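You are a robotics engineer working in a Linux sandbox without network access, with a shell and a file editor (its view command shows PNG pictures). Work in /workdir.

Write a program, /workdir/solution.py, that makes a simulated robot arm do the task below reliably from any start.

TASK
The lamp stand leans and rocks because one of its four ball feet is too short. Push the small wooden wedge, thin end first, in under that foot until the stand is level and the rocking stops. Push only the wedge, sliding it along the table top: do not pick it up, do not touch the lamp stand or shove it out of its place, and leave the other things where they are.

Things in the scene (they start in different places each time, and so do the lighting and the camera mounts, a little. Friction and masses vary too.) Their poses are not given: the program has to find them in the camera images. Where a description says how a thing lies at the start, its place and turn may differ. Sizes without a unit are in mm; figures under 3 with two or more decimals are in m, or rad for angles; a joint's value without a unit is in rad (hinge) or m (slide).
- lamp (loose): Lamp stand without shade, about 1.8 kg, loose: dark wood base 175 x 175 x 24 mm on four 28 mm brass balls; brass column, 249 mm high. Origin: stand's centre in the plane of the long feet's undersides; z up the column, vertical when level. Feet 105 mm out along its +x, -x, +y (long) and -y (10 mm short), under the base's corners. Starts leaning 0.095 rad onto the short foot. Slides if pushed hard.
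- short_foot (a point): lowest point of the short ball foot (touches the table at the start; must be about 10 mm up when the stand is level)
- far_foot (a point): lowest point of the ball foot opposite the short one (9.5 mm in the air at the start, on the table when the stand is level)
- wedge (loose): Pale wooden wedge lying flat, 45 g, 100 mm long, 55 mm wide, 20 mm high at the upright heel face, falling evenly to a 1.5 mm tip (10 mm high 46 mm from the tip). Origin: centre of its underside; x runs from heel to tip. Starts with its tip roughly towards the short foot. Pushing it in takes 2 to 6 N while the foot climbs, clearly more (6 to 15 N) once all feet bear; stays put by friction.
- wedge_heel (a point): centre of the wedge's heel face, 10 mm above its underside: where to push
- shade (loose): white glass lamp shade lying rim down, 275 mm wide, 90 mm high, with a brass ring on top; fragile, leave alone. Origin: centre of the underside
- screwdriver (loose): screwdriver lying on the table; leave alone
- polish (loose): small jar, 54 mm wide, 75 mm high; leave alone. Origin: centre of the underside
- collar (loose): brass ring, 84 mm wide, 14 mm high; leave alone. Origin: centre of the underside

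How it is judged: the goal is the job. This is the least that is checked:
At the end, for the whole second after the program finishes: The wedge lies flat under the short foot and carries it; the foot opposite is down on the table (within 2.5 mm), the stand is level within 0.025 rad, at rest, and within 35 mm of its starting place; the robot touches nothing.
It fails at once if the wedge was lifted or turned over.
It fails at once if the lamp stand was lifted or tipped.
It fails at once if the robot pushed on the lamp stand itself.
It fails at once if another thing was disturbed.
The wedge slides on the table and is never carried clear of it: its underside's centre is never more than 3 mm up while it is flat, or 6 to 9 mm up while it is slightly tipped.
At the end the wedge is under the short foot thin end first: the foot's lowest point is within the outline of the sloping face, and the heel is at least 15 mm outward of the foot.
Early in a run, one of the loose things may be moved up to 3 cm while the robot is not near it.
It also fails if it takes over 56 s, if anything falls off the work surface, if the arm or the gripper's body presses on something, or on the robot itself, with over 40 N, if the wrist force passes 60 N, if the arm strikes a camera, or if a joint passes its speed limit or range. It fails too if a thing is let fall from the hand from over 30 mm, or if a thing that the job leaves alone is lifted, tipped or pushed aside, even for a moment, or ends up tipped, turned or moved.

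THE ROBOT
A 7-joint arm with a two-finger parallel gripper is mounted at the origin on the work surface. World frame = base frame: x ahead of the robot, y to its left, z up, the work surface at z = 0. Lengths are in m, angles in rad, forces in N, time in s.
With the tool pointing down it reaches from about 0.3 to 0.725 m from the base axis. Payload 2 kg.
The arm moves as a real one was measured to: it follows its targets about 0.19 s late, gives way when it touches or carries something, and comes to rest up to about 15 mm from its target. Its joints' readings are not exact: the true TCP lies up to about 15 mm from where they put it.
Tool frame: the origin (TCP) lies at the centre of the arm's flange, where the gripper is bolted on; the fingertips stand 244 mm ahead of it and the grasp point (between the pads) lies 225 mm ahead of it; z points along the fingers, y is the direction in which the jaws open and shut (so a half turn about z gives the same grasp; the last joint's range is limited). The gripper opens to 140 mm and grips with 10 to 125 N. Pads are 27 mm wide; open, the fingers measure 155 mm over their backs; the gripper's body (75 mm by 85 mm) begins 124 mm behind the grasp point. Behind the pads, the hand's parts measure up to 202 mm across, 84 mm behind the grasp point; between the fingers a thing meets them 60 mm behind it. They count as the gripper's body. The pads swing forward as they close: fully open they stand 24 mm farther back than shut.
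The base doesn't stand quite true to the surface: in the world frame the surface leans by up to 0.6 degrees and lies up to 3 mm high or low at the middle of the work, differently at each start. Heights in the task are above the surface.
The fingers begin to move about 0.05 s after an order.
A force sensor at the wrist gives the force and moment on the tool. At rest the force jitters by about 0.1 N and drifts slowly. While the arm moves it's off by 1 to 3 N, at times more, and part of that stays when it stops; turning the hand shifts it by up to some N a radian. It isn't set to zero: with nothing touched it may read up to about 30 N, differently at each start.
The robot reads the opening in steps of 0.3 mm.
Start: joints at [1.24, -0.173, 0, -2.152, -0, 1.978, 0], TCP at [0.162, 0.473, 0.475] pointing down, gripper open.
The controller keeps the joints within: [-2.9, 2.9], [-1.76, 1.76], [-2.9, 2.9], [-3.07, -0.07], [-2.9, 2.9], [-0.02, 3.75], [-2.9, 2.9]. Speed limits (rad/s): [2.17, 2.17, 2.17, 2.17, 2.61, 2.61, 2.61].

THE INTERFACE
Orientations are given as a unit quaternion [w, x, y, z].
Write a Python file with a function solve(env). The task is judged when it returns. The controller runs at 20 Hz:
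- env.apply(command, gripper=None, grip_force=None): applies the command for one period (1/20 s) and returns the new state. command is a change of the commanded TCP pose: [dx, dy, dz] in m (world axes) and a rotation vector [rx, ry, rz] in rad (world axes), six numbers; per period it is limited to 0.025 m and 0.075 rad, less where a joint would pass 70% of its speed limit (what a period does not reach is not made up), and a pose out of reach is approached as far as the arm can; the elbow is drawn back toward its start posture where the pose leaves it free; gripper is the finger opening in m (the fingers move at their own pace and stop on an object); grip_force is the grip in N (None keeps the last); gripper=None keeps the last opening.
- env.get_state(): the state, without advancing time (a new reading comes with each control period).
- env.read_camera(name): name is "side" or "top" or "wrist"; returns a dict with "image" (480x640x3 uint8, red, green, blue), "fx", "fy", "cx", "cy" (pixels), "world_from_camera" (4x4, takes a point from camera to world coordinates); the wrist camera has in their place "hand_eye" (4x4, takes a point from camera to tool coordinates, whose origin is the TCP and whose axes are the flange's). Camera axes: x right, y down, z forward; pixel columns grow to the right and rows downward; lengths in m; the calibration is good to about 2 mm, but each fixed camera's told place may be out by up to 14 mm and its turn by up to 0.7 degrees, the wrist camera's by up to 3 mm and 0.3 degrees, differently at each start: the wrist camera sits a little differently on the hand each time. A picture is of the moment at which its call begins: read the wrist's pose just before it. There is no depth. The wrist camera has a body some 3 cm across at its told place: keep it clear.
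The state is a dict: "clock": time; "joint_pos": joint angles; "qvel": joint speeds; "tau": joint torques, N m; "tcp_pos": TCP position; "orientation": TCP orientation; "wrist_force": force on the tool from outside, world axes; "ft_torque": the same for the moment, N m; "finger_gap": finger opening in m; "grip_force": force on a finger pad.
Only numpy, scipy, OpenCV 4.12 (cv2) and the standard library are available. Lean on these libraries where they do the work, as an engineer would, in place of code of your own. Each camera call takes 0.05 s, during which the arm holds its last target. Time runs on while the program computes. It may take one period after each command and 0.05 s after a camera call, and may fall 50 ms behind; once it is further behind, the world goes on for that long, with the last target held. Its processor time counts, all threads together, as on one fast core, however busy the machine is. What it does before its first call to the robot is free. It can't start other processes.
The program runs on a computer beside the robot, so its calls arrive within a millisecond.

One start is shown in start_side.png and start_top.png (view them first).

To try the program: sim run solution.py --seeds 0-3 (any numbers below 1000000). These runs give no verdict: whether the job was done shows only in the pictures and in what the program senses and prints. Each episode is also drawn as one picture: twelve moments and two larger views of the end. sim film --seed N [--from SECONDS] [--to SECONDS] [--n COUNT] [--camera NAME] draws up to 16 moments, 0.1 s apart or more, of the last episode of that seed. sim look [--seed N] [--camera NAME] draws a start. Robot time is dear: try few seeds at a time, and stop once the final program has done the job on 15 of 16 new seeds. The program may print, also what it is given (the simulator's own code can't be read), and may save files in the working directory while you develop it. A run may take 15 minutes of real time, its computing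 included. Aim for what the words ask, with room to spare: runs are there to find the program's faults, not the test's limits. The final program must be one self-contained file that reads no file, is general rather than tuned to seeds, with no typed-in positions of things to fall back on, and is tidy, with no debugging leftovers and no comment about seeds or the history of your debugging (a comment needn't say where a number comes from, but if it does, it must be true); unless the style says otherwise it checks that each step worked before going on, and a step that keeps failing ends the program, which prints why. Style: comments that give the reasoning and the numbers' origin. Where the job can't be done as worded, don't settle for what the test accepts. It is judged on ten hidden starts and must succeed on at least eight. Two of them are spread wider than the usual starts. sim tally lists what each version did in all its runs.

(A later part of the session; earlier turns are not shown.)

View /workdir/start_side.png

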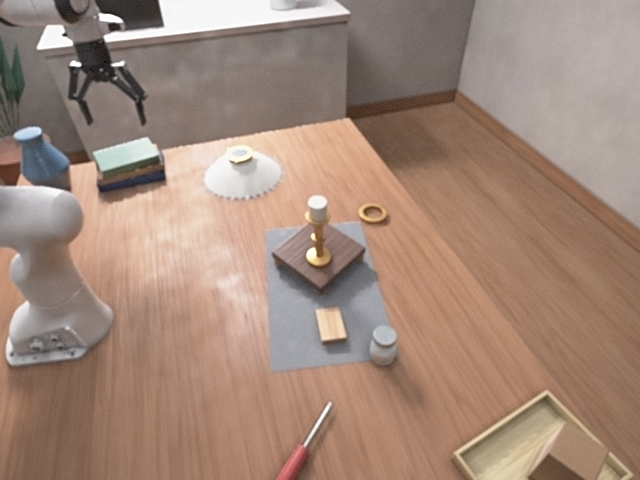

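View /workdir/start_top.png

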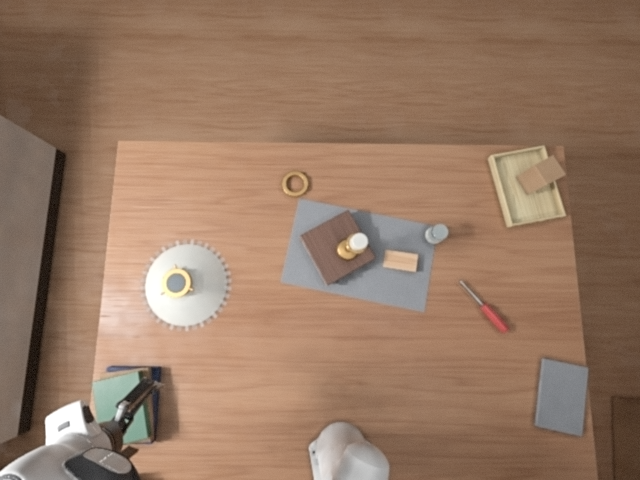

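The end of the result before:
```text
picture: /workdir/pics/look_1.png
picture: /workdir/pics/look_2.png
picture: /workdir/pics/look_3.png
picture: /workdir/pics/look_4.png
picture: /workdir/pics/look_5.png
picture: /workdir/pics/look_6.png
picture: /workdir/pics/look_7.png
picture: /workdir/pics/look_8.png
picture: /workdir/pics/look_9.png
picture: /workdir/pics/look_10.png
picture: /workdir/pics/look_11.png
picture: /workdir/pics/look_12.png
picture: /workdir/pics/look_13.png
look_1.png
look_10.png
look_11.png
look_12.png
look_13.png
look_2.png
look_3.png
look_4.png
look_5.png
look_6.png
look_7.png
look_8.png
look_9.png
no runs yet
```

```bash
cd /workdir; python3 -c "
import cv2,numpy as np
I=[cv2.imread(f'pics/look_{i}.png') for i in range(1,13)]
print(I[0].shape)
cv2.imwrite('m.png',np.vstack([np.hstack(I[i:i+3]) for i in range(0,12,3)]))"
```

View /workdir/m.png

View /workdir/pics/look_13.png

```text
(480, 640, 3)
```

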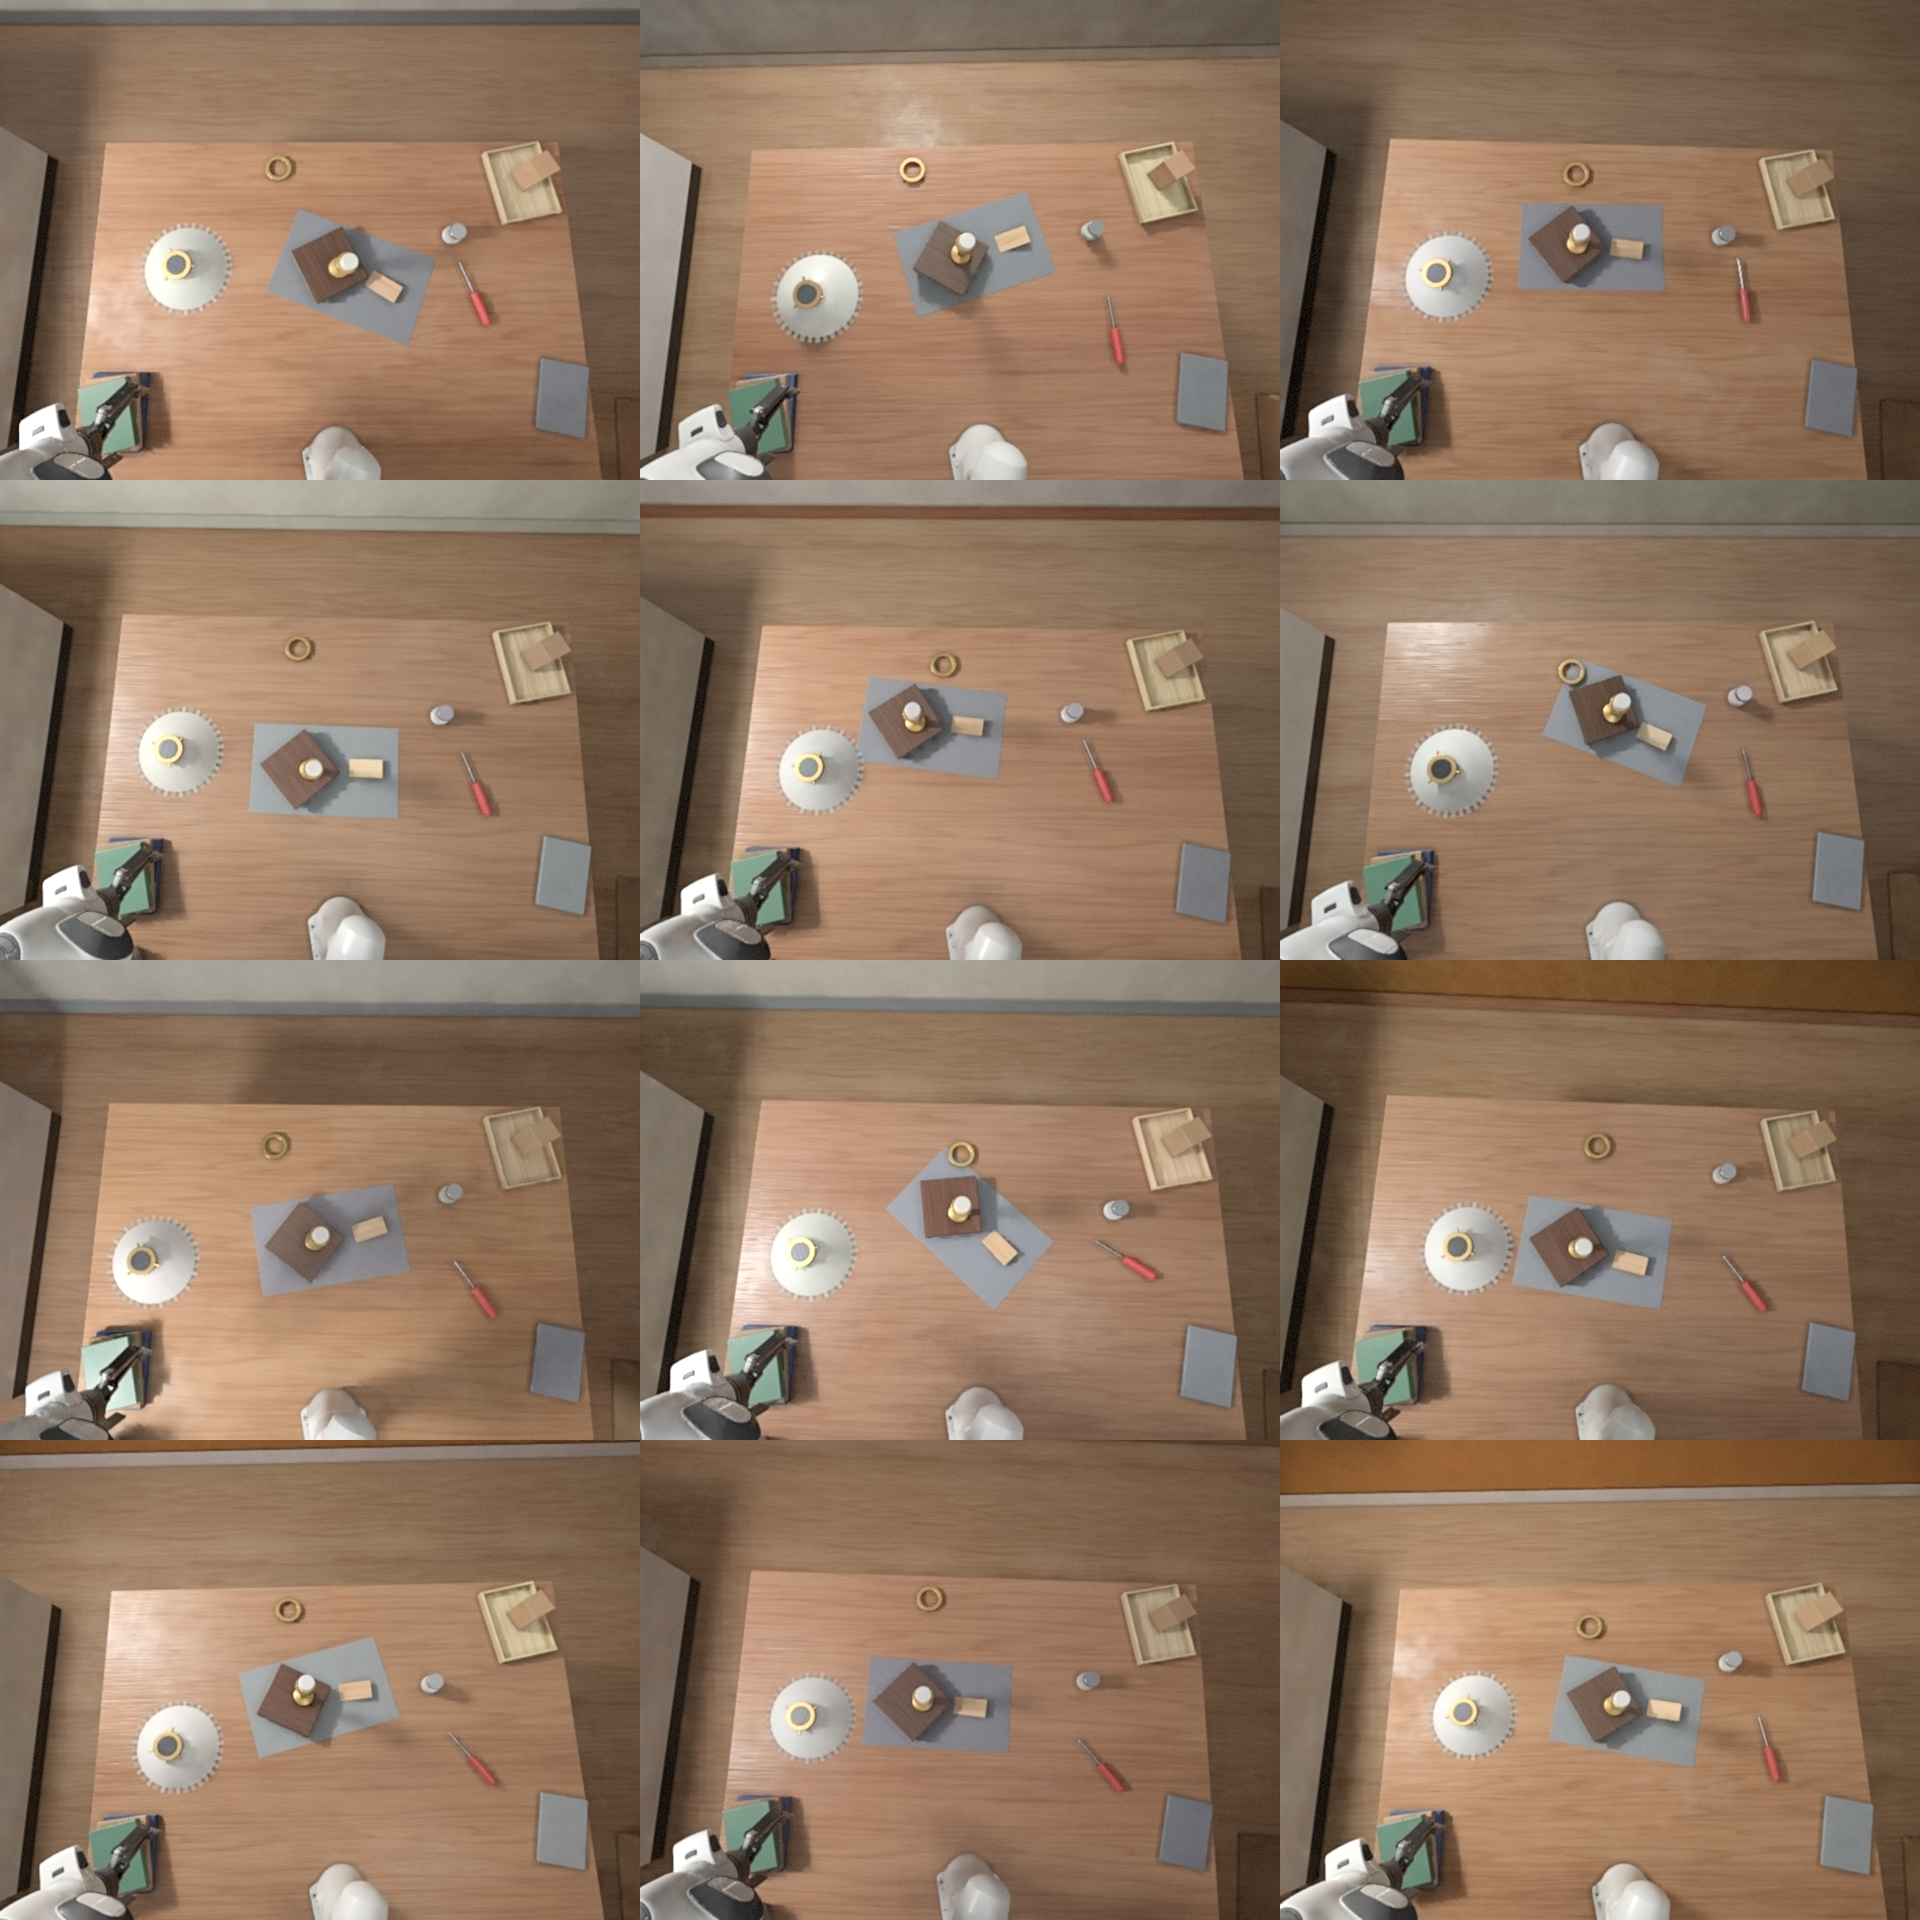

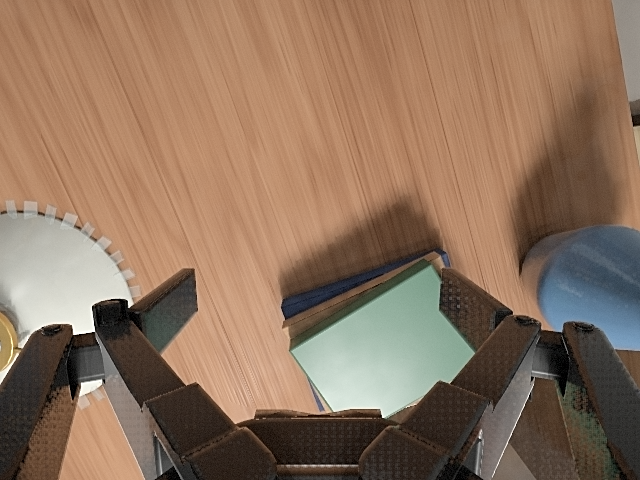

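```bash
cd /workdir; mkdir -p dev; cat > dev/p0.py <<'E'
import numpy as np, pickle
def solve(env):
    np.set_printoptions(precision=4,suppress=True)
    s=env.get_state(); print(s)
    d={}
    for n in ('top','side','wrist'):
        c=env.read_camera(n); d[n]=c; print(n,{k:v for k,v in c.items() if k!='image'})
    pickle.dump((s,d),open('dev/p0.pkl','wb'))
E
sim run dev/p0.py --seeds 0; ls . dev
```

```text
seed 0: ran (1.45 s)
  peaks (forces smoothed over 0.04 s; joint_speed as a share of its limit): {'wrist_N': 0.04, 'joint_speed': 0.0}
  printed:
    {'clock': 0.0, 'joint_pos': array([ 1.24  , -0.1742, -0.0003, -2.151 , -0.    ,  1.9786,  0.    ]), 'qvel': array([-0.0023, -0.0015, -0.0019,  0.0003,  0.0011,  0.0022,  0.0003]), 'tau': array([ -0.0344, -25.354 ,  -0.1949,  23.6455,   0.6512,   2.463 ,
            -0.0396]), 'tcp_pos': array([0.1626, 0.4729, 0.4759]), 'orientation': array([-0.0005,  0.814 ,  0.5809,  0.0007]), 'wrist_force': array([  7.2818,  13.9714, -23.4005]), 'ft_torque': array([ 0.3511, -0.4504, -0.1614]), 'grip_force': 0.0, 'finger_gap': 0.139988}
    top {'fx': 375.18812829183264, 'fy': 375.18812829183264, 'cx': 320.5509954721926, 'cy': 238.66182540228354, 'world_from_camera': array([[-0.013 , -0.9832,  0.1821,  0.414 ],
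           [-0.9999,  0.0136,  0.002 ,  0.0383],
           [-0.0044, -0.182 , -0.9833,  1.1687],
           [ 0.    ,  0.    ,  0.    ,  1.    ]])}
    side {'fx': 433.42539043009464, 'fy': 433.42539043009464, 'cx': 323.89041308704356, 'cy': 244.01469363998058, 'world_from_camera': array([[ 0.9487, -0.2141,  0.2326,  0.3511],
           [-0.3161, -0.6368,  0.7032, -0.7566],
           [-0.0024, -0.7407, -0.6719,  0.8035],
           [ 0.    ,  0.    ,  0.    ,  1.    ]])}
    wrist {'fx': 362.34572039216897, 'fy': 362.34572039216897, 'cx': 319.46286002536283, 'cy': 242.30566432828036, 'hand_eye': array([[ 0.0001,  0.9792,  0.2029, -0.0667],
           [-1.    , -0.    ,  0.0005, -0.0007],
           [ 0.0005, -0.2029,  0.9792,  0.0204],
           [ 0.    ,  0.    ,  0.    ,  1.    ]])}
1 run
.:
dev
m.png
pics
start_side.png
start_top.png

dev:
p0.pkl
p0.py
```

```bash
cd /workdir; mkdir -p dev/top; for i in $(seq 1 12); do cp pics/look_$i.png dev/top/$((i-1)).png; done
for s in $(seq 12 59); do f=$(sim look --seed $s --camera top | sed 's/picture: //'); mv $f dev/top/$s.png; done
python3 -c "
import cv2,numpy as np
I=[cv2.putText(cv2.imread(f'dev/top/{i}.png')[140:380,200:520].copy(),str(i),(5,20),0,.6,(0,0,0),2) for i in range(12,60)]
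cv2.imwrite('m.png',np.vstack([np.hstack(I[i:i+6]) for i in range(0,48,6)]))"; sim tally
```

View /workdir/m.png

```text
version 1, dev/p0.py: 1 runs, on seeds 0; peak wrist force 0 N, highest fall 0 mm, largest shift of a thing to be left alone 0 mm
The program as it stands hasn't run.
```

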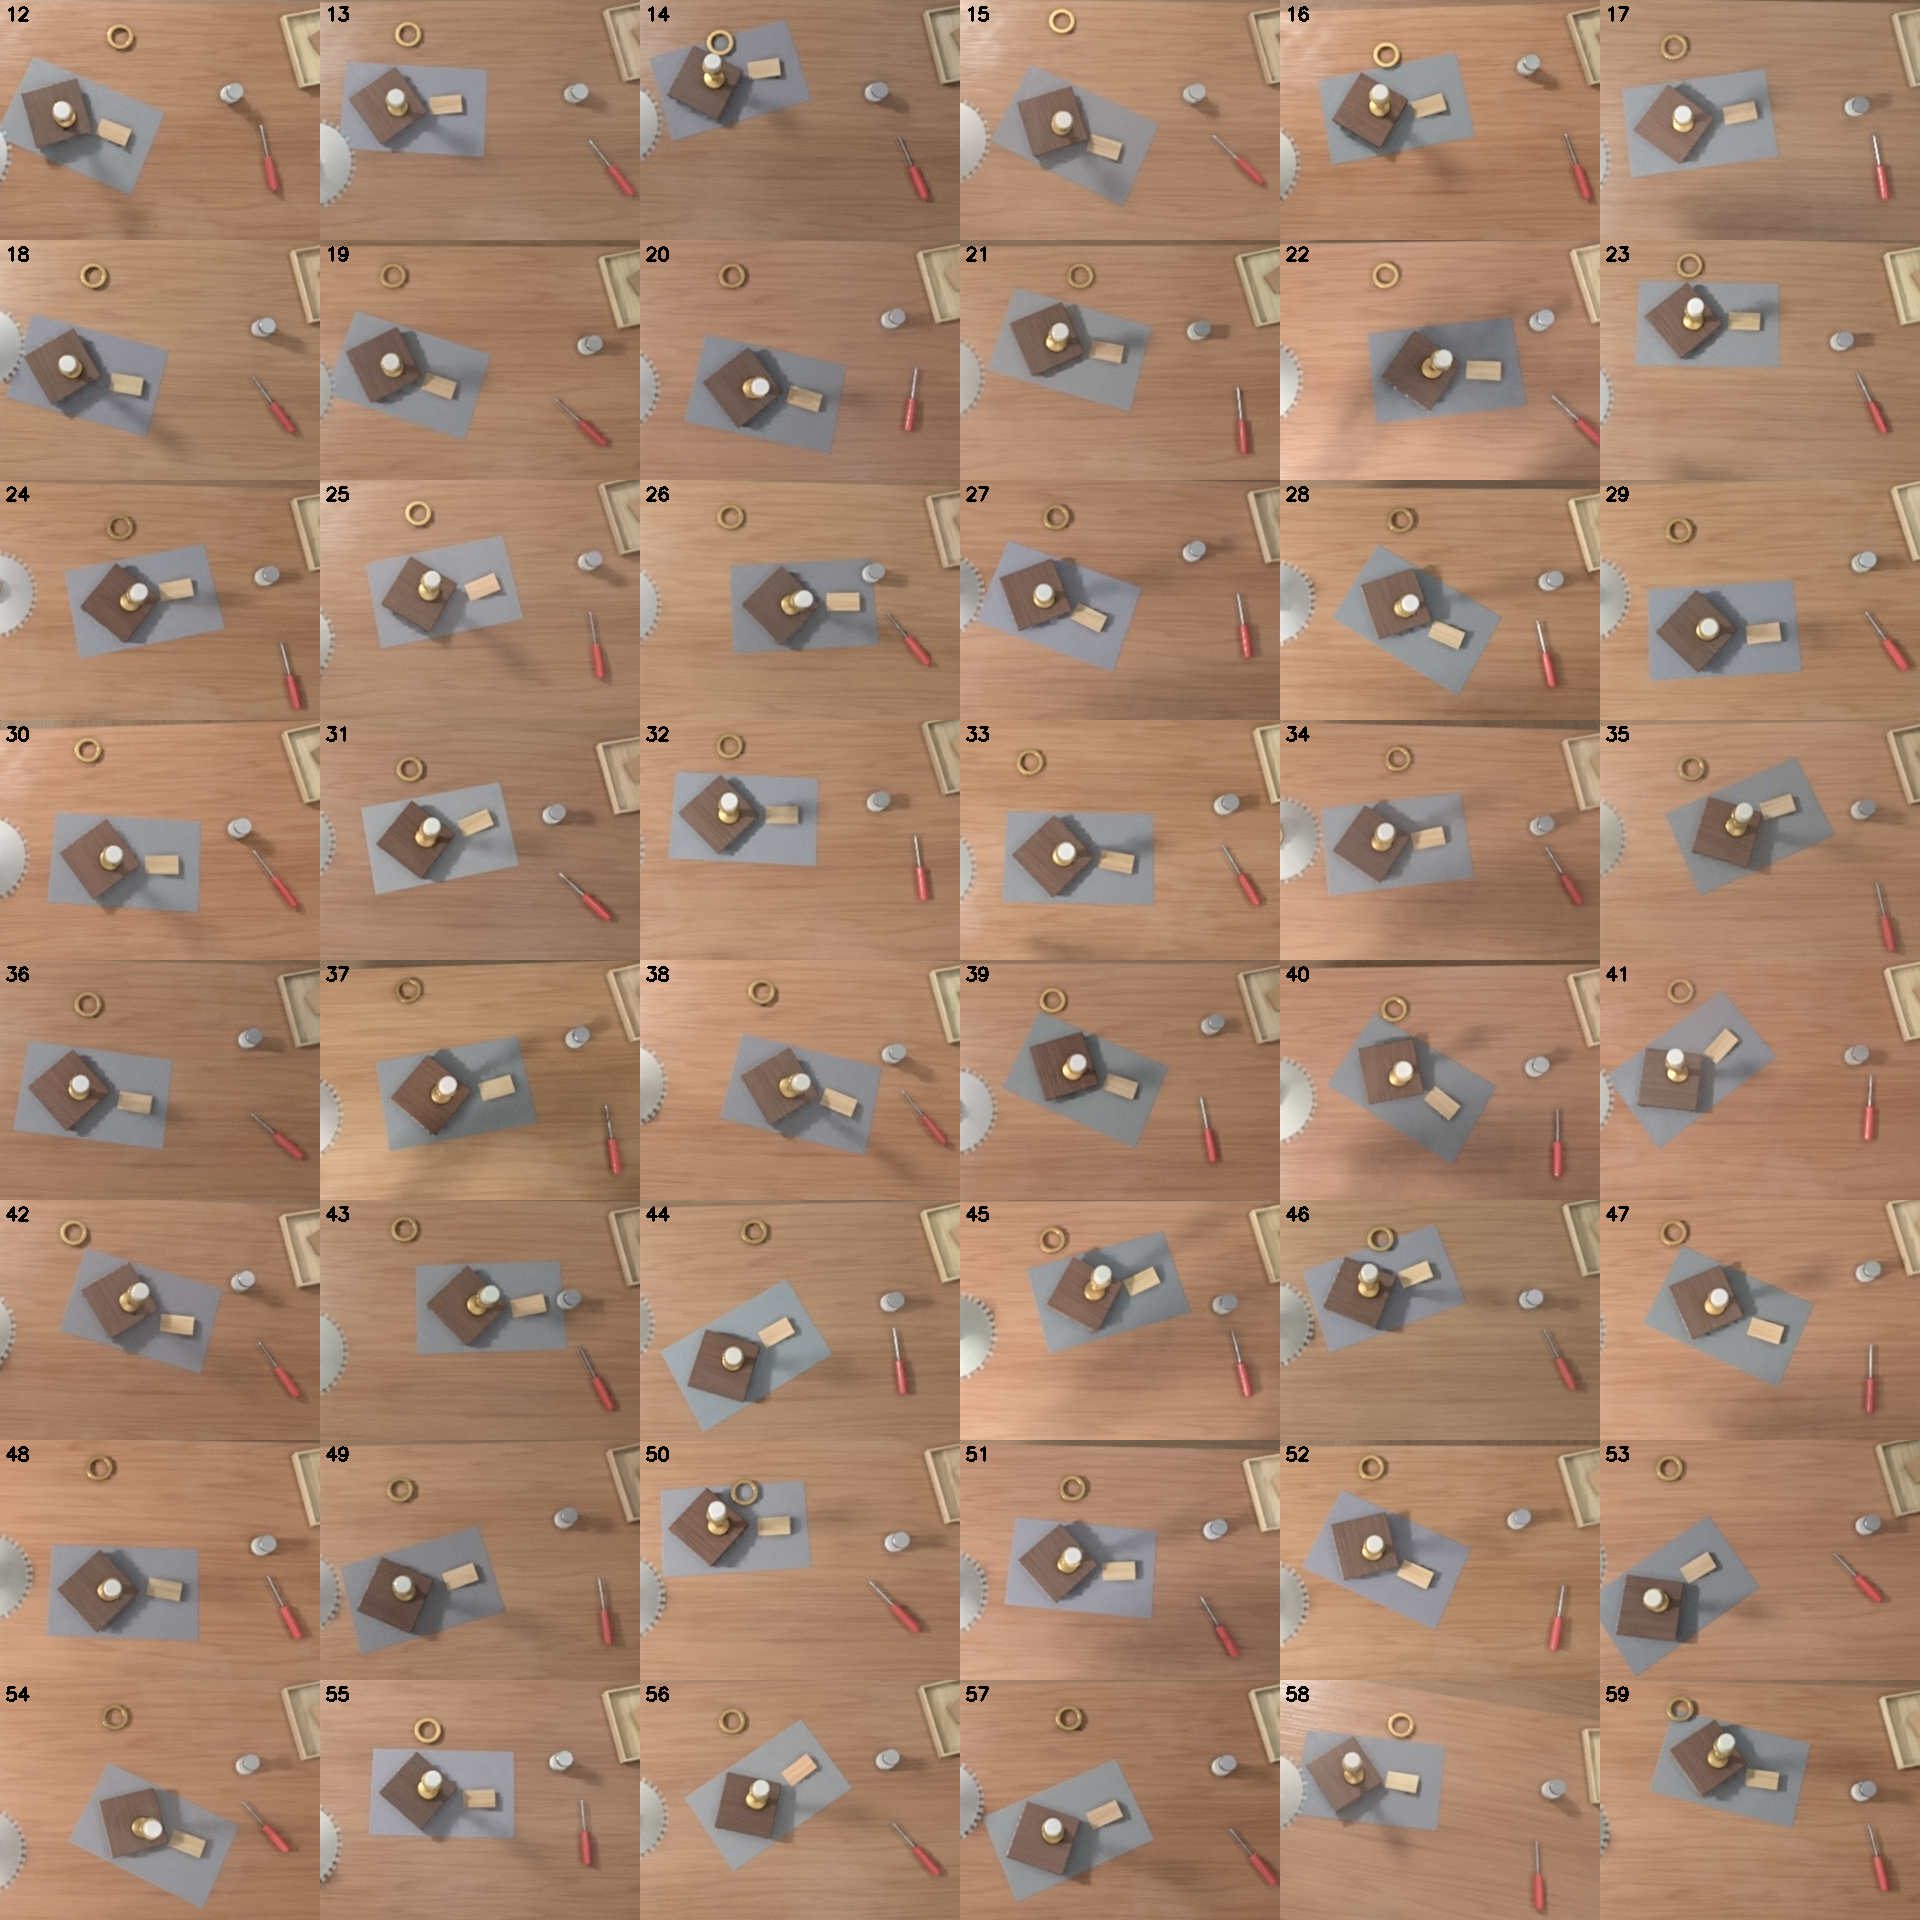

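```bash
cd /workdir; cat > dev/base.py <<'E'
import cv2
import numpy as np
from scipy.optimize import least_squares
from scipy.spatial.transform import Rotation as Rot
cv2.setNumThreads(1)
DT=0.05
TIP=np.array([0,0,0.244])
def unit(a): return np.array([np.cos(a),np.sin(a),0.0])
def wrap(a): return (a+np.pi)%(2*np.pi)-np.pi
class View:
    def __init__(s,shot,T):
        s.image=shot['image']; s.R=T[:3,:3]; s.eye=T[:3,3]
        s.f=np.array([shot['fx'],shot['fy']]); s.c=np.array([shot['cx'],shot['cy']])
    def project(s,P):
        q=(P-s.eye)@s.R
        return q[...,:2]/q[...,2:]*s.f+s.c
    def sample(s,uv):
        uv=uv.astype(np.float32)
        return cv2.remap(s.image,uv[...,0],uv[...,1],cv2.INTER_LINEAR,borderMode=cv2.BORDER_REPLICATE).astype(np.float32)
CELL=0.004
def plan(view,z):
    x,y=np.meshgrid(np.arange(0.2,0.9,CELL),np.arange(-0.55,0.55,CELL))
    P=np.dstack([x,y,np.full_like(x,z)])
    return P,np.log(view.sample(view.project(P))+8)
def best_rect(P,feat,L,W,yaws,allowed):
    r=int((np.hypot(L,W)/2+0.02)/CELL)
    x,y=np.meshgrid(*[np.arange(-r,r+1)*CELL]*2)
    best=(-np.inf,)
    for a in yaws:
        u=x*np.cos(a)+y*np.sin(a); v=y*np.cos(a)-x*np.sin(a)
        sides=[]
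        for out,al in ((u-L/2,abs(v)<W/2),(-u-L/2,abs(v)<W/2),(v-W/2,abs(u)<L/2),(-v-W/2,abs(u)<L/2)):
            i=al&(out<0)&(out>-0.025); o=al&(out>0)&(out<0.012)
            sides.append(cv2.filter2D(feat,-1,(i/i.sum()-o/o.sum()).astype(np.float32)))
        sides=np.sort(sides,axis=0)
        sc=np.where(allowed,(sides[1]+sides.mean(0))/2,-np.inf)
        k=np.unravel_index(sc.argmax(),sc.shape)
        if sc[k]>best[0]: best=(sc[k],P[k],a)
    return best
def coarse(view):
    P,I=plan(view,0.05)
    s1,c,a=best_rect(P,-I[...,2]*0.5-I[...,1]*0.5,0.175,0.175,np.radians(np.arange(0,90,6)),True)
    P,I=plan(view,0.01)
    d=np.linalg.norm((P-c)[...,:2],axis=-1)
    s2,w,b=best_rect(P,2*I[...,0]-I[...,2],0.1,0.055,np.radians(np.arange(0,180,6)),(d>0.13)&(d<0.32))
    to=np.arctan2(*(c-w)[1::-1])
    b=to+wrap(2*(b-to))/2; a=to+wrap(4*(a-to))/4
    return (s1,c,a),(s2,w,b)
E
cat > dev/t1.py <<'E'
from base import *
import pickle,time
s,d=pickle.load(open('p0.pkl','rb')); out=[]
for i in range(60):
    c=dict(d['top']); im=cv2.imread(f'top/{i}.png'); c['image']=im[...,::-1].copy()
    v=View(c,c['world_from_camera']); t=time.time(); (s1,l,a),(s2,w,b)=coarse(v)
    f=l-0.100*unit(a)
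    print(i,f'{s1:.2f} {s2:.2f} t{time.time()-t:.2f}',l[:2].round(3),round(np.degrees(a)),'dyaw',round(np.degrees(b-a)),'gap',round(1e3*((f-w)@unit(b)-.05)),'lat',round(1e3*(f-w)@unit(b+np.pi/2)),'r',np.linalg.norm((w-.08*unit(b))[:2]).round(3))
    for p,y,L,W in((l,a,.175,.175),(w,b,.1,.055)):
        Q=np.array([p+i*L/2*unit(y)+j*W/2*unit(y+np.pi/2) for i,j in((1,1),(1,-1),(-1,-1),(-1,1))])
        cv2.polylines(im,[v.project(Q).round().astype(np.int32)],True,(0,255,0))
    out.append(im[160:340,200:440])
cv2.imwrite('../m.png',np.vstack([np.hstack(out[i:i+6]) for i in range(0,60,6)]))
E
sed -i 's|a=to+wrap(4\*(a-to))/4|a=to+wrap(4*(a+np.pi/4-to))/4|' dev/base.py; sed -i 's|((l,a,.175|((l,a+np.pi/4,.175|' dev/t1.py; cd dev; python3 t1.py
```

View /workdir/m.png

```text
0 0.25 0.64 t1.39 [0.54 0.01] 69 dyaw -9 gap 20 lat 12 r 0.492
1 0.14 0.59 t1.34 [0.488 0.082] 153 dyaw -45 gap 117 lat -1 r 0.682
2 0.15 0.64 t1.02 [0.596 0.118] 75 dyaw 9 gap 6 lat 32 r 0.599
3 0.30 0.14 t1.24 [0.2   0.546] 153 dyaw -63 gap -95 lat 199 r 0.675
4 0.17 0.19 t1.17 [0.232 0.546] 135 dyaw -39 gap -71 lat 168 r 0.645
5 0.29 0.62 t1.06 [0.648 0.03 ] 63 dyaw -3 gap 20 lat 5 r 0.565
6 0.22 0.56 t1.41 [0.492 0.086] 93 dyaw 15 gap 52 lat 3 r 0.587
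7 0.36 0.65 t1.78 [0.6  0.07] 51 dyaw -9 gap 40 lat 8 r 0.436
8 0.25 0.70 t1.46 [0.48 0.13] 81 dyaw -9 gap 33 lat -7 r 0.425
9 0.33 0.59 t1.22 [0.556 0.118] 111 dyaw -15 gap 40 lat -13 r 0.614
10 0.23 0.26 t1.39 [0.2  0.51] -135 dyaw -105 gap 105 lat 175 r 0.712
11 0.21 0.71 t1.33 [0.544 0.022] 81 dyaw -3 gap 26 lat 16 r 0.562
12 0.19 0.63 t1.31 [0.588 0.23 ] 69 dyaw 3 gap 26 lat -5 r 0.499
13 0.21 0.63 t2.41 [0.604 0.194] 81 dyaw 15 gap 21 lat 12 r 0.619
14 0.19 0.61 t1.51 [0.636 0.174] 117 dyaw -21 gap 9 lat 37 r 0.734
15 0.24 0.53 t1.02 [0.556 0.122] 63 dyaw 9 gap 21 lat -13 r 0.464
16 0.18 0.62 t1.02 [0.584 0.13 ] 105 dyaw 3 gap 24 lat -30 r 0.64
17 0.16 0.12 t1.17 [0.232 0.53 ] -219 dyaw 45 gap 88 lat 65 r 0.76
18 0.27 0.13 t1.03 [0.2   0.522] -135 dyaw -45 gap 7 lat -47 r 0.682
19 0.18 0.58 t1.30 [0.54  0.202] 63 dyaw 9 gap 13 lat 9 r 0.46
20 0.16 0.58 t1.38 [0.472 0.086] 81 dyaw -9 gap 29 lat 8 r 0.447
21 0.16 0.51 t1.46 [0.608 0.13 ] 69 dyaw 9 gap 20 lat 31 r 0.583
22 0.16 0.58 t1.43 [ 0.524 -0.026] 99 dyaw -15 gap 40 lat -2 r 0.597
23 0.28 0.19 t2.69 [0.2  0.51] -135 dyaw 9 gap 28 lat -187 r 0.79
24 0.23 0.57 t1.51 [0.548 0.038] 99 dyaw 3 gap 28 lat 16 r 0.648
25 0.22 0.53 t1.57 [0.576 0.106] 105 dyaw 3 gap 44 lat -33 r 0.646
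26 0.19 0.62 t1.52 [ 0.544 -0.03 ] 93 dyaw -3 gap 34 lat 3 r 0.625
27 0.39 0.09 t1.05 [0.2   0.538] -135 dyaw -45 gap 11 lat -63 r 0.684
28 0.23 0.65 t0.99 [0.548 0.05 ] 63 dyaw -3 gap 21 lat -13 r 0.447
29 0.18 0.16 t1.07 [0.248 0.546] 135 dyaw 111 gap 88 lat -194 r 0.834
30 0.26 0.60 t1.10 [0.504 0.102] 81 dyaw 9 gap 35 lat -4 r 0.51
31 0.26 0.59 t1.05 [0.56 0.11] 99 dyaw 15 gap 37 lat 5 r 0.663
32 0.16 0.47 t0.99 [0.628 0.146] 81 dyaw 9 gap 23 lat 28 r 0.649
33 0.26 0.24 t0.99 [0.2  0.51] -135 dyaw 9 gap 45 lat -210 r 0.808
34 0.17 0.54 t1.42 [0.548 0.118] 99 dyaw 3 gap 11 lat -8 r 0.597
35 0.21 0.50 t1.04 [0.58  0.018] 117 dyaw -9 gap 31 lat 19 r 0.726
36 0.16 0.52 t1.13 [0.532 0.186] 93 dyaw -15 gap 41 lat -23 r 0.485
37 0.22 0.14 t1.32 [0.252 0.53 ] 219 dyaw -129 gap 21 lat 166 r 0.664
38 0.14 0.61 t1.33 [ 0.536 -0.026] 81 dyaw -15 gap 28 lat 4 r 0.533
39 0.26 0.65 t1.36 [0.596 0.086] 57 dyaw 15 gap 29 lat 28 r 0.543
40 0.21 0.62 t1.38 [0.588 0.07 ] 57 dyaw -9 gap 28 lat 15 r 0.461
41 0.14 0.52 t1.33 [0.544 0.09 ] 123 dyaw 15 gap -20 lat 70 r 0.728
42 0.11 0.42 t1.44 [0.896 0.162] -3 dyaw -39 gap -44 lat 233 r 0.579
43 0.13 0.58 t1.17 [ 0.604 -0.026] 81 dyaw 21 gap 60 lat -7 r 0.695
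44 0.37 0.65 t1.21 [0.428 0.15 ] 117 dyaw 3 gap 31 lat 7 r 0.565
45 0.25 0.18 t0.97 [0.2   0.542] -135 dyaw 27 gap -41 lat -242 r 0.816
46 0.26 0.10 t0.94 [0.204 0.542] 189 dyaw -21 gap 151 lat -18 r 0.749
47 0.20 0.20 t0.98 [0.236 0.546] 135 dyaw 45 gap 155 lat 71 r 0.805
48 0.21 0.17 t1.59 [0.216 0.546] 135 dyaw 81 gap -50 lat -219 r 0.592
49 0.36 0.66 t1.62 [0.456 0.174] 111 dyaw -3 gap 49 lat -15 r 0.541
50 0.16 0.17 t2.14 [0.244 0.514] -141 dyaw -117 gap 43 lat 154 r 0.672
51 0.18 0.64 t2.54 [0.548 0.098] 81 dyaw 9 gap 23 lat -4 r 0.55
52 0.23 0.69 t1.95 [0.6   0.146] 57 dyaw 3 gap 18 lat 10 r 0.485
53 0.28 0.62 t1.19 [0.42 0.25] 129 dyaw -9 gap 29 lat 20 r 0.582
54 0.23 0.48 t1.22 [ 0.488 -0.002] 57 dyaw 15 gap 22 lat 13 r 0.463
55 0.31 0.58 t1.28 [0.588 0.102] 93 dyaw -3 gap 30 lat -29 r 0.586
56 0.31 0.57 t1.20 [0.544 0.078] 123 dyaw 3 gap 48 lat 5 r 0.722
57 0.28 0.59 t1.17 [0.444 0.15 ] 117 dyaw -3 gap 44 lat -13 r 0.558
58 0.18 0.55 t1.14 [0.64  0.214] 75 dyaw 3 gap 26 lat 22 r 0.605
59 0.13 0.64 t1.23 [0.78  0.146] 87 dyaw -9 gap 110 lat -116 r 0.633
```

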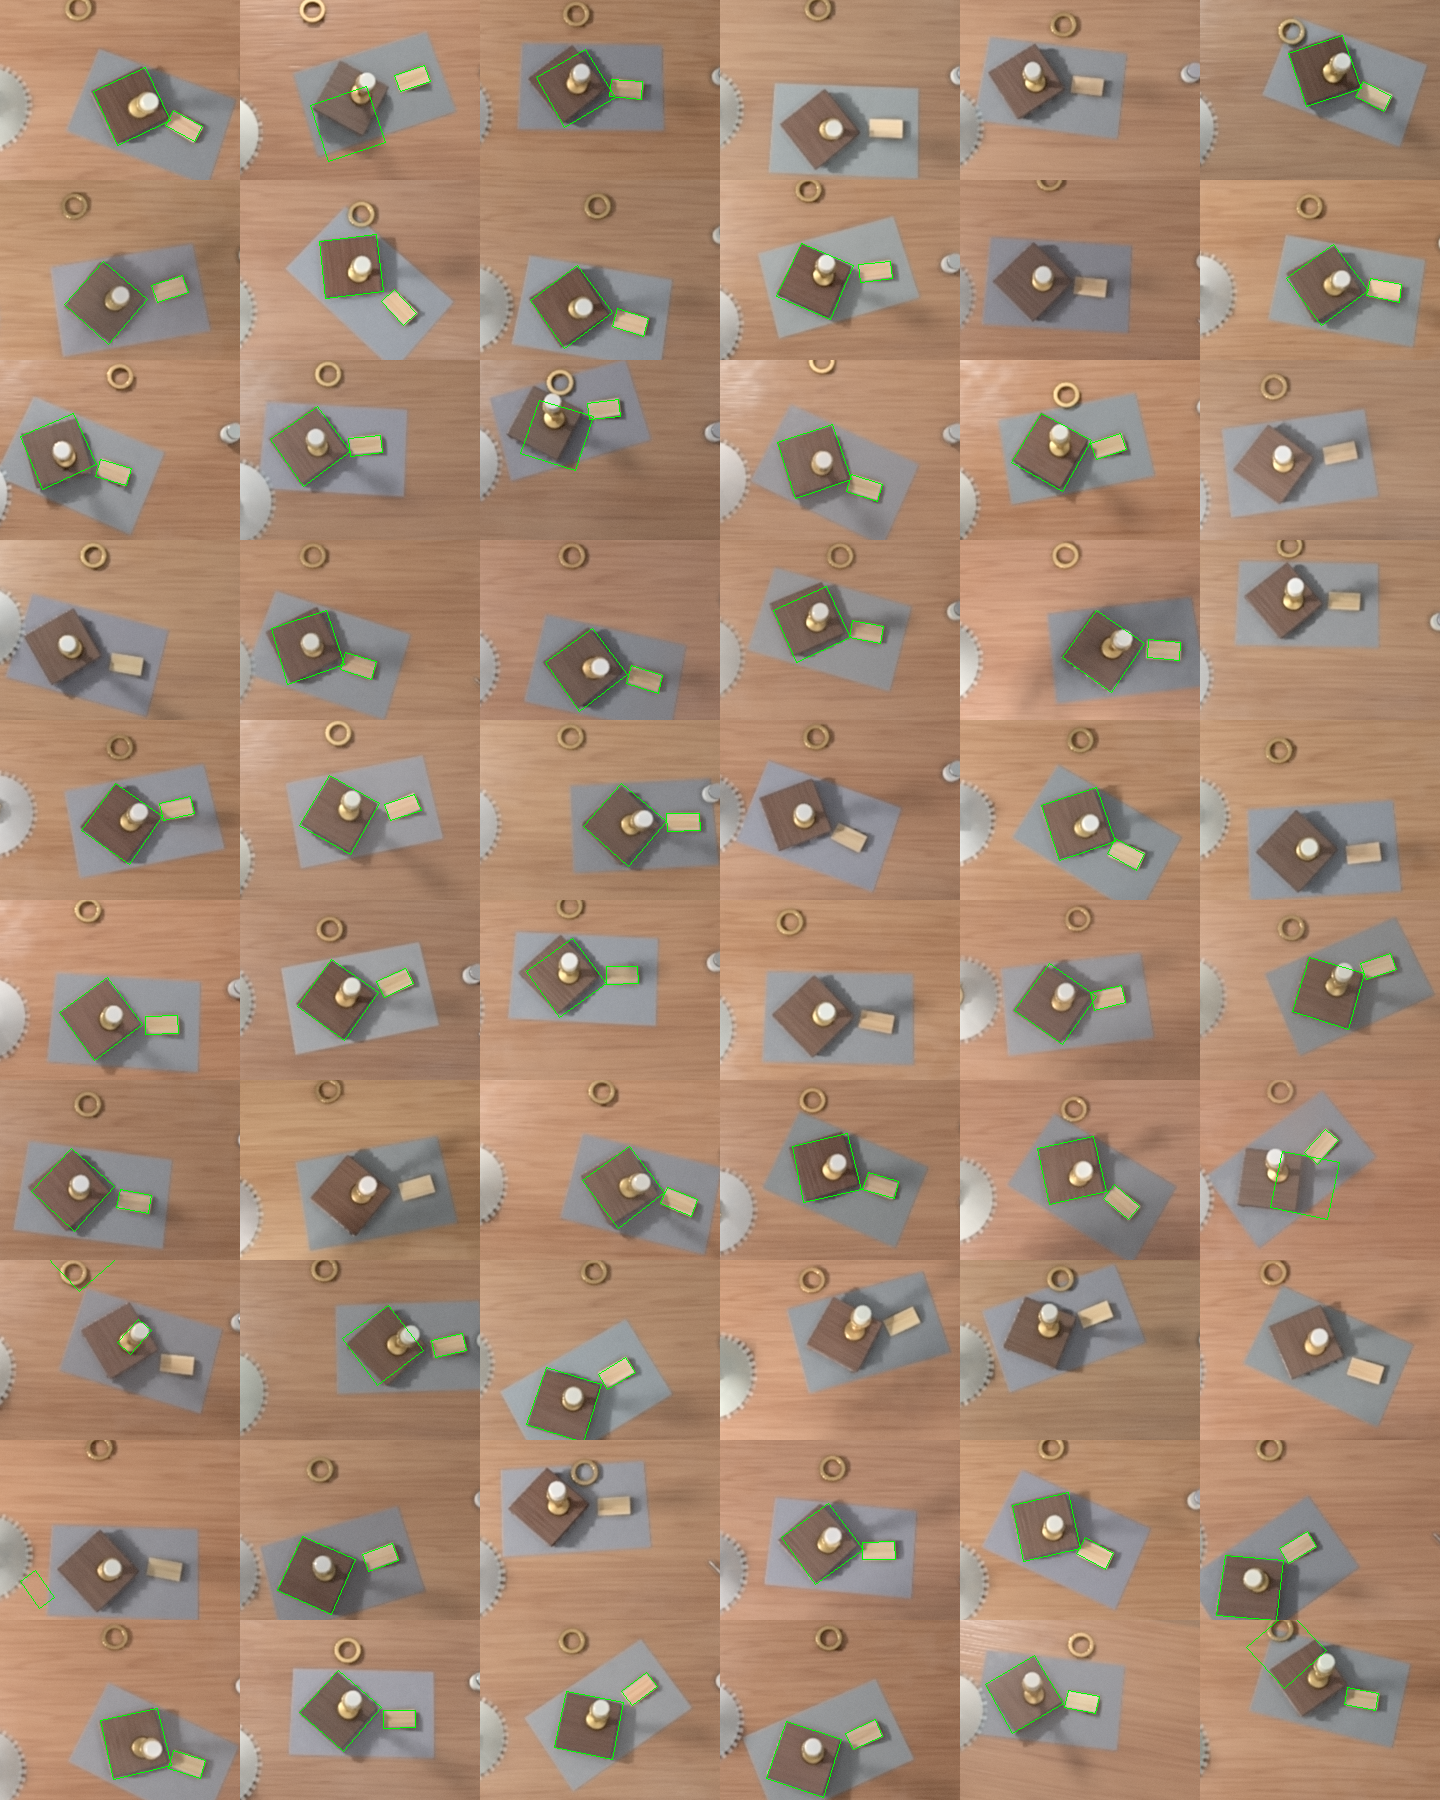

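```bash
cd /workdir/dev; python3 - <<'E'
s=open('base.py').read()
s=s.replace("-I[...,2]*0.5-I[...,1]*0.5","np.clip(I[...,0]-I[...,2],-0.1,0.3)")
s=s.replace("(sides[1]+sides.mean(0))/2","(sides[0]+sides.mean(0))/2")
open('base.py','w').write(s)
E
python3 t1.py
```

View /workdir/m.png

```text
0 0.19 0.63 t1.25 [0.544 0.014] 69 dyaw -9 gap 27 lat 7 r 0.488
1 0.16 0.53 t1.25 [0.564 0.07 ] 105 dyaw 3 gap 53 lat 7 r 0.682
2 0.20 0.61 t0.94 [0.608 0.142] 81 dyaw 3 gap 34 lat 13 r 0.6
3 0.23 0.60 t0.88 [0.472 0.106] 81 dyaw 3 gap 49 lat 30 r 0.499
4 0.21 0.56 t0.92 [0.616 0.206] 75 dyaw 9 gap 35 lat 27 r 0.602
5 0.20 0.57 t0.86 [0.652 0.03 ] 63 dyaw 3 gap 25 lat -4 r 0.575
6 0.18 0.54 t1.04 [0.492 0.086] 99 dyaw 9 gap 46 lat -6 r 0.586
7 0.26 0.63 t1.12 [0.6  0.07] 51 dyaw -9 gap 40 lat 8 r 0.436
8 0.24 0.64 t1.10 [0.48  0.134] 81 dyaw -3 gap 37 lat -19 r 0.43
9 0.19 0.56 t1.01 [0.556 0.122] 111 dyaw -15 gap 44 lat -10 r 0.618
10 0.18 0.59 t1.11 [0.552 0.186] 93 dyaw -9 gap 28 lat -9 r 0.536
11 0.19 0.65 t0.94 [0.544 0.03 ] 75 dyaw 3 gap 33 lat 32 r 0.565
12 0.19 0.57 t0.87 [0.584 0.234] 63 dyaw 3 gap 26 lat 22 r 0.496
13 0.22 0.58 t1.15 [0.604 0.202] 81 dyaw 15 gap 29 lat 15 r 0.623
14 0.13 0.59 t1.08 [0.668 0.21 ] 111 dyaw -15 gap 39 lat 15 r 0.738
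15 0.18 0.50 t1.01 [0.556 0.126] 63 dyaw 9 gap 23 lat -8 r 0.467
16 0.20 0.57 t1.00 [0.588 0.134] 105 dyaw 3 gap 28 lat -31 r 0.644
17 0.21 0.53 t1.03 [0.548 0.182] 99 dyaw 3 gap 53 lat -1 r 0.608
18 0.23 0.60 t1.09 [0.54  0.218] 75 dyaw 3 gap 49 lat -6 r 0.474
19 0.19 0.54 t1.27 [0.544 0.21 ] 69 dyaw 3 gap 22 lat -6 r 0.456
20 0.23 0.55 t1.05 [0.476 0.094] 81 dyaw -9 gap 36 lat 11 r 0.451
21 0.17 0.49 t1.18 [0.624 0.142] 69 dyaw 9 gap 35 lat 18 r 0.583
22 0.19 0.54 t1.34 [ 0.528 -0.022] 99 dyaw -15 gap 44 lat -6 r 0.597
23 0.17 0.55 t1.11 [0.68 0.15] 81 dyaw 3 gap 33 lat 28 r 0.685
24 0.17 0.55 t1.02 [0.548 0.042] 93 dyaw 9 gap 29 lat 23 r 0.643
25 0.18 0.53 t1.17 [0.576 0.106] 105 dyaw 3 gap 41 lat -27 r 0.649
26 0.16 0.60 t1.31 [ 0.54  -0.018] 87 dyaw 9 gap 48 lat 11 r 0.636
27 0.23 0.57 t1.30 [0.576 0.178] 63 dyaw -3 gap 23 lat 16 r 0.471
28 0.23 0.62 t1.43 [0.548 0.054] 63 dyaw 3 gap 24 lat -22 r 0.452
29 0.24 0.56 t1.44 [0.468 0.114] 93 dyaw 3 gap 48 lat -24 r 0.497
30 0.22 0.53 t1.46 [0.504 0.102] 81 dyaw 3 gap 35 lat 9 r 0.506
31 0.19 0.54 t1.36 [0.56  0.114] 99 dyaw 15 gap 41 lat 4 r 0.663
32 0.22 0.45 t1.08 [0.64  0.166] 87 dyaw -3 gap 41 lat 15 r 0.64
33 0.21 0.60 t1.11 [0.512 0.122] 87 dyaw -9 gap 39 lat 4 r 0.497
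34 0.14 0.53 t1.29 [0.548 0.126] 99 dyaw 3 gap 18 lat -14 r 0.593
35 0.16 0.47 t1.15 [0.58  0.022] 117 dyaw -9 gap 29 lat 15 r 0.721
36 0.22 0.51 t1.06 [0.532 0.194] 87 dyaw -9 gap 51 lat -14 r 0.482
37 0.21 0.62 t1.03 [0.516 0.07 ] 93 dyaw 9 gap 51 lat -6 r 0.591
38 0.18 0.59 t1.20 [ 0.54  -0.014] 75 dyaw -9 gap 35 lat 14 r 0.531
39 0.22 0.59 t1.04 [0.6  0.09] 63 dyaw 9 gap 30 lat 10 r 0.538
40 0.20 0.61 t1.02 [0.584 0.07 ] 57 dyaw -9 gap 26 lat 18 r 0.461
41 0.15 0.51 t0.96 [0.56 0.19] 129 dyaw 9 gap 33 lat -19 r 0.732
42 0.16 0.59 t1.00 [0.616 0.042] 75 dyaw 9 gap 29 lat -34 r 0.579
43 0.18 0.54 t1.16 [ 0.6   -0.038] 87 dyaw 9 gap 47 lat -1 r 0.688
44 0.26 0.62 t1.19 [0.424 0.15 ] 117 dyaw 3 gap 35 lat 14 r 0.569
45 0.18 0.60 t1.16 [0.636 0.026] 105 dyaw 9 gap 34 lat -17 r 0.748
46 0.19 0.62 t1.11 [0.644 0.162] 111 dyaw 3 gap 30 lat -5 r 0.745
47 0.20 0.62 t0.88 [0.616 0.086] 69 dyaw 3 gap 49 lat -23 r 0.531
48 0.22 0.51 t0.95 [0.468 0.11 ] 87 dyaw -9 gap 46 lat 30 r 0.485
49 0.22 0.62 t0.89 [0.456 0.174] 111 dyaw -3 gap 50 lat -11 r 0.545
50 0.19 0.48 t0.90 [0.664 0.198] 93 dyaw 3 gap 50 lat -8 r 0.685
51 0.22 0.58 t0.94 [0.548 0.11 ] 87 dyaw 9 gap 32 lat -27 r 0.554
52 0.22 0.65 t0.91 [0.604 0.15 ] 57 dyaw 9 gap 26 lat -3 r 0.489
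53 0.23 0.62 t1.01 [0.416 0.25 ] 129 dyaw -9 gap 31 lat 24 r 0.582
54 0.16 0.46 t1.03 [0.492 0.006] 57 dyaw 15 gap 29 lat 16 r 0.466
55 0.19 0.52 t1.03 [0.588 0.11 ] 93 dyaw -3 gap 38 lat -25 r 0.59
56 0.19 0.56 t0.97 [0.54  0.078] 123 dyaw 3 gap 45 lat 7 r 0.717
57 0.22 0.57 t1.11 [0.444 0.15 ] 117 dyaw -3 gap 44 lat -13 r 0.558
58 0.16 0.54 t1.29 [0.64 0.21] 75 dyaw 3 gap 23 lat 21 r 0.605
59 0.17 0.60 t1.15 [0.688 0.078] 81 dyaw -3 gap 28 lat -33 r 0.63
```

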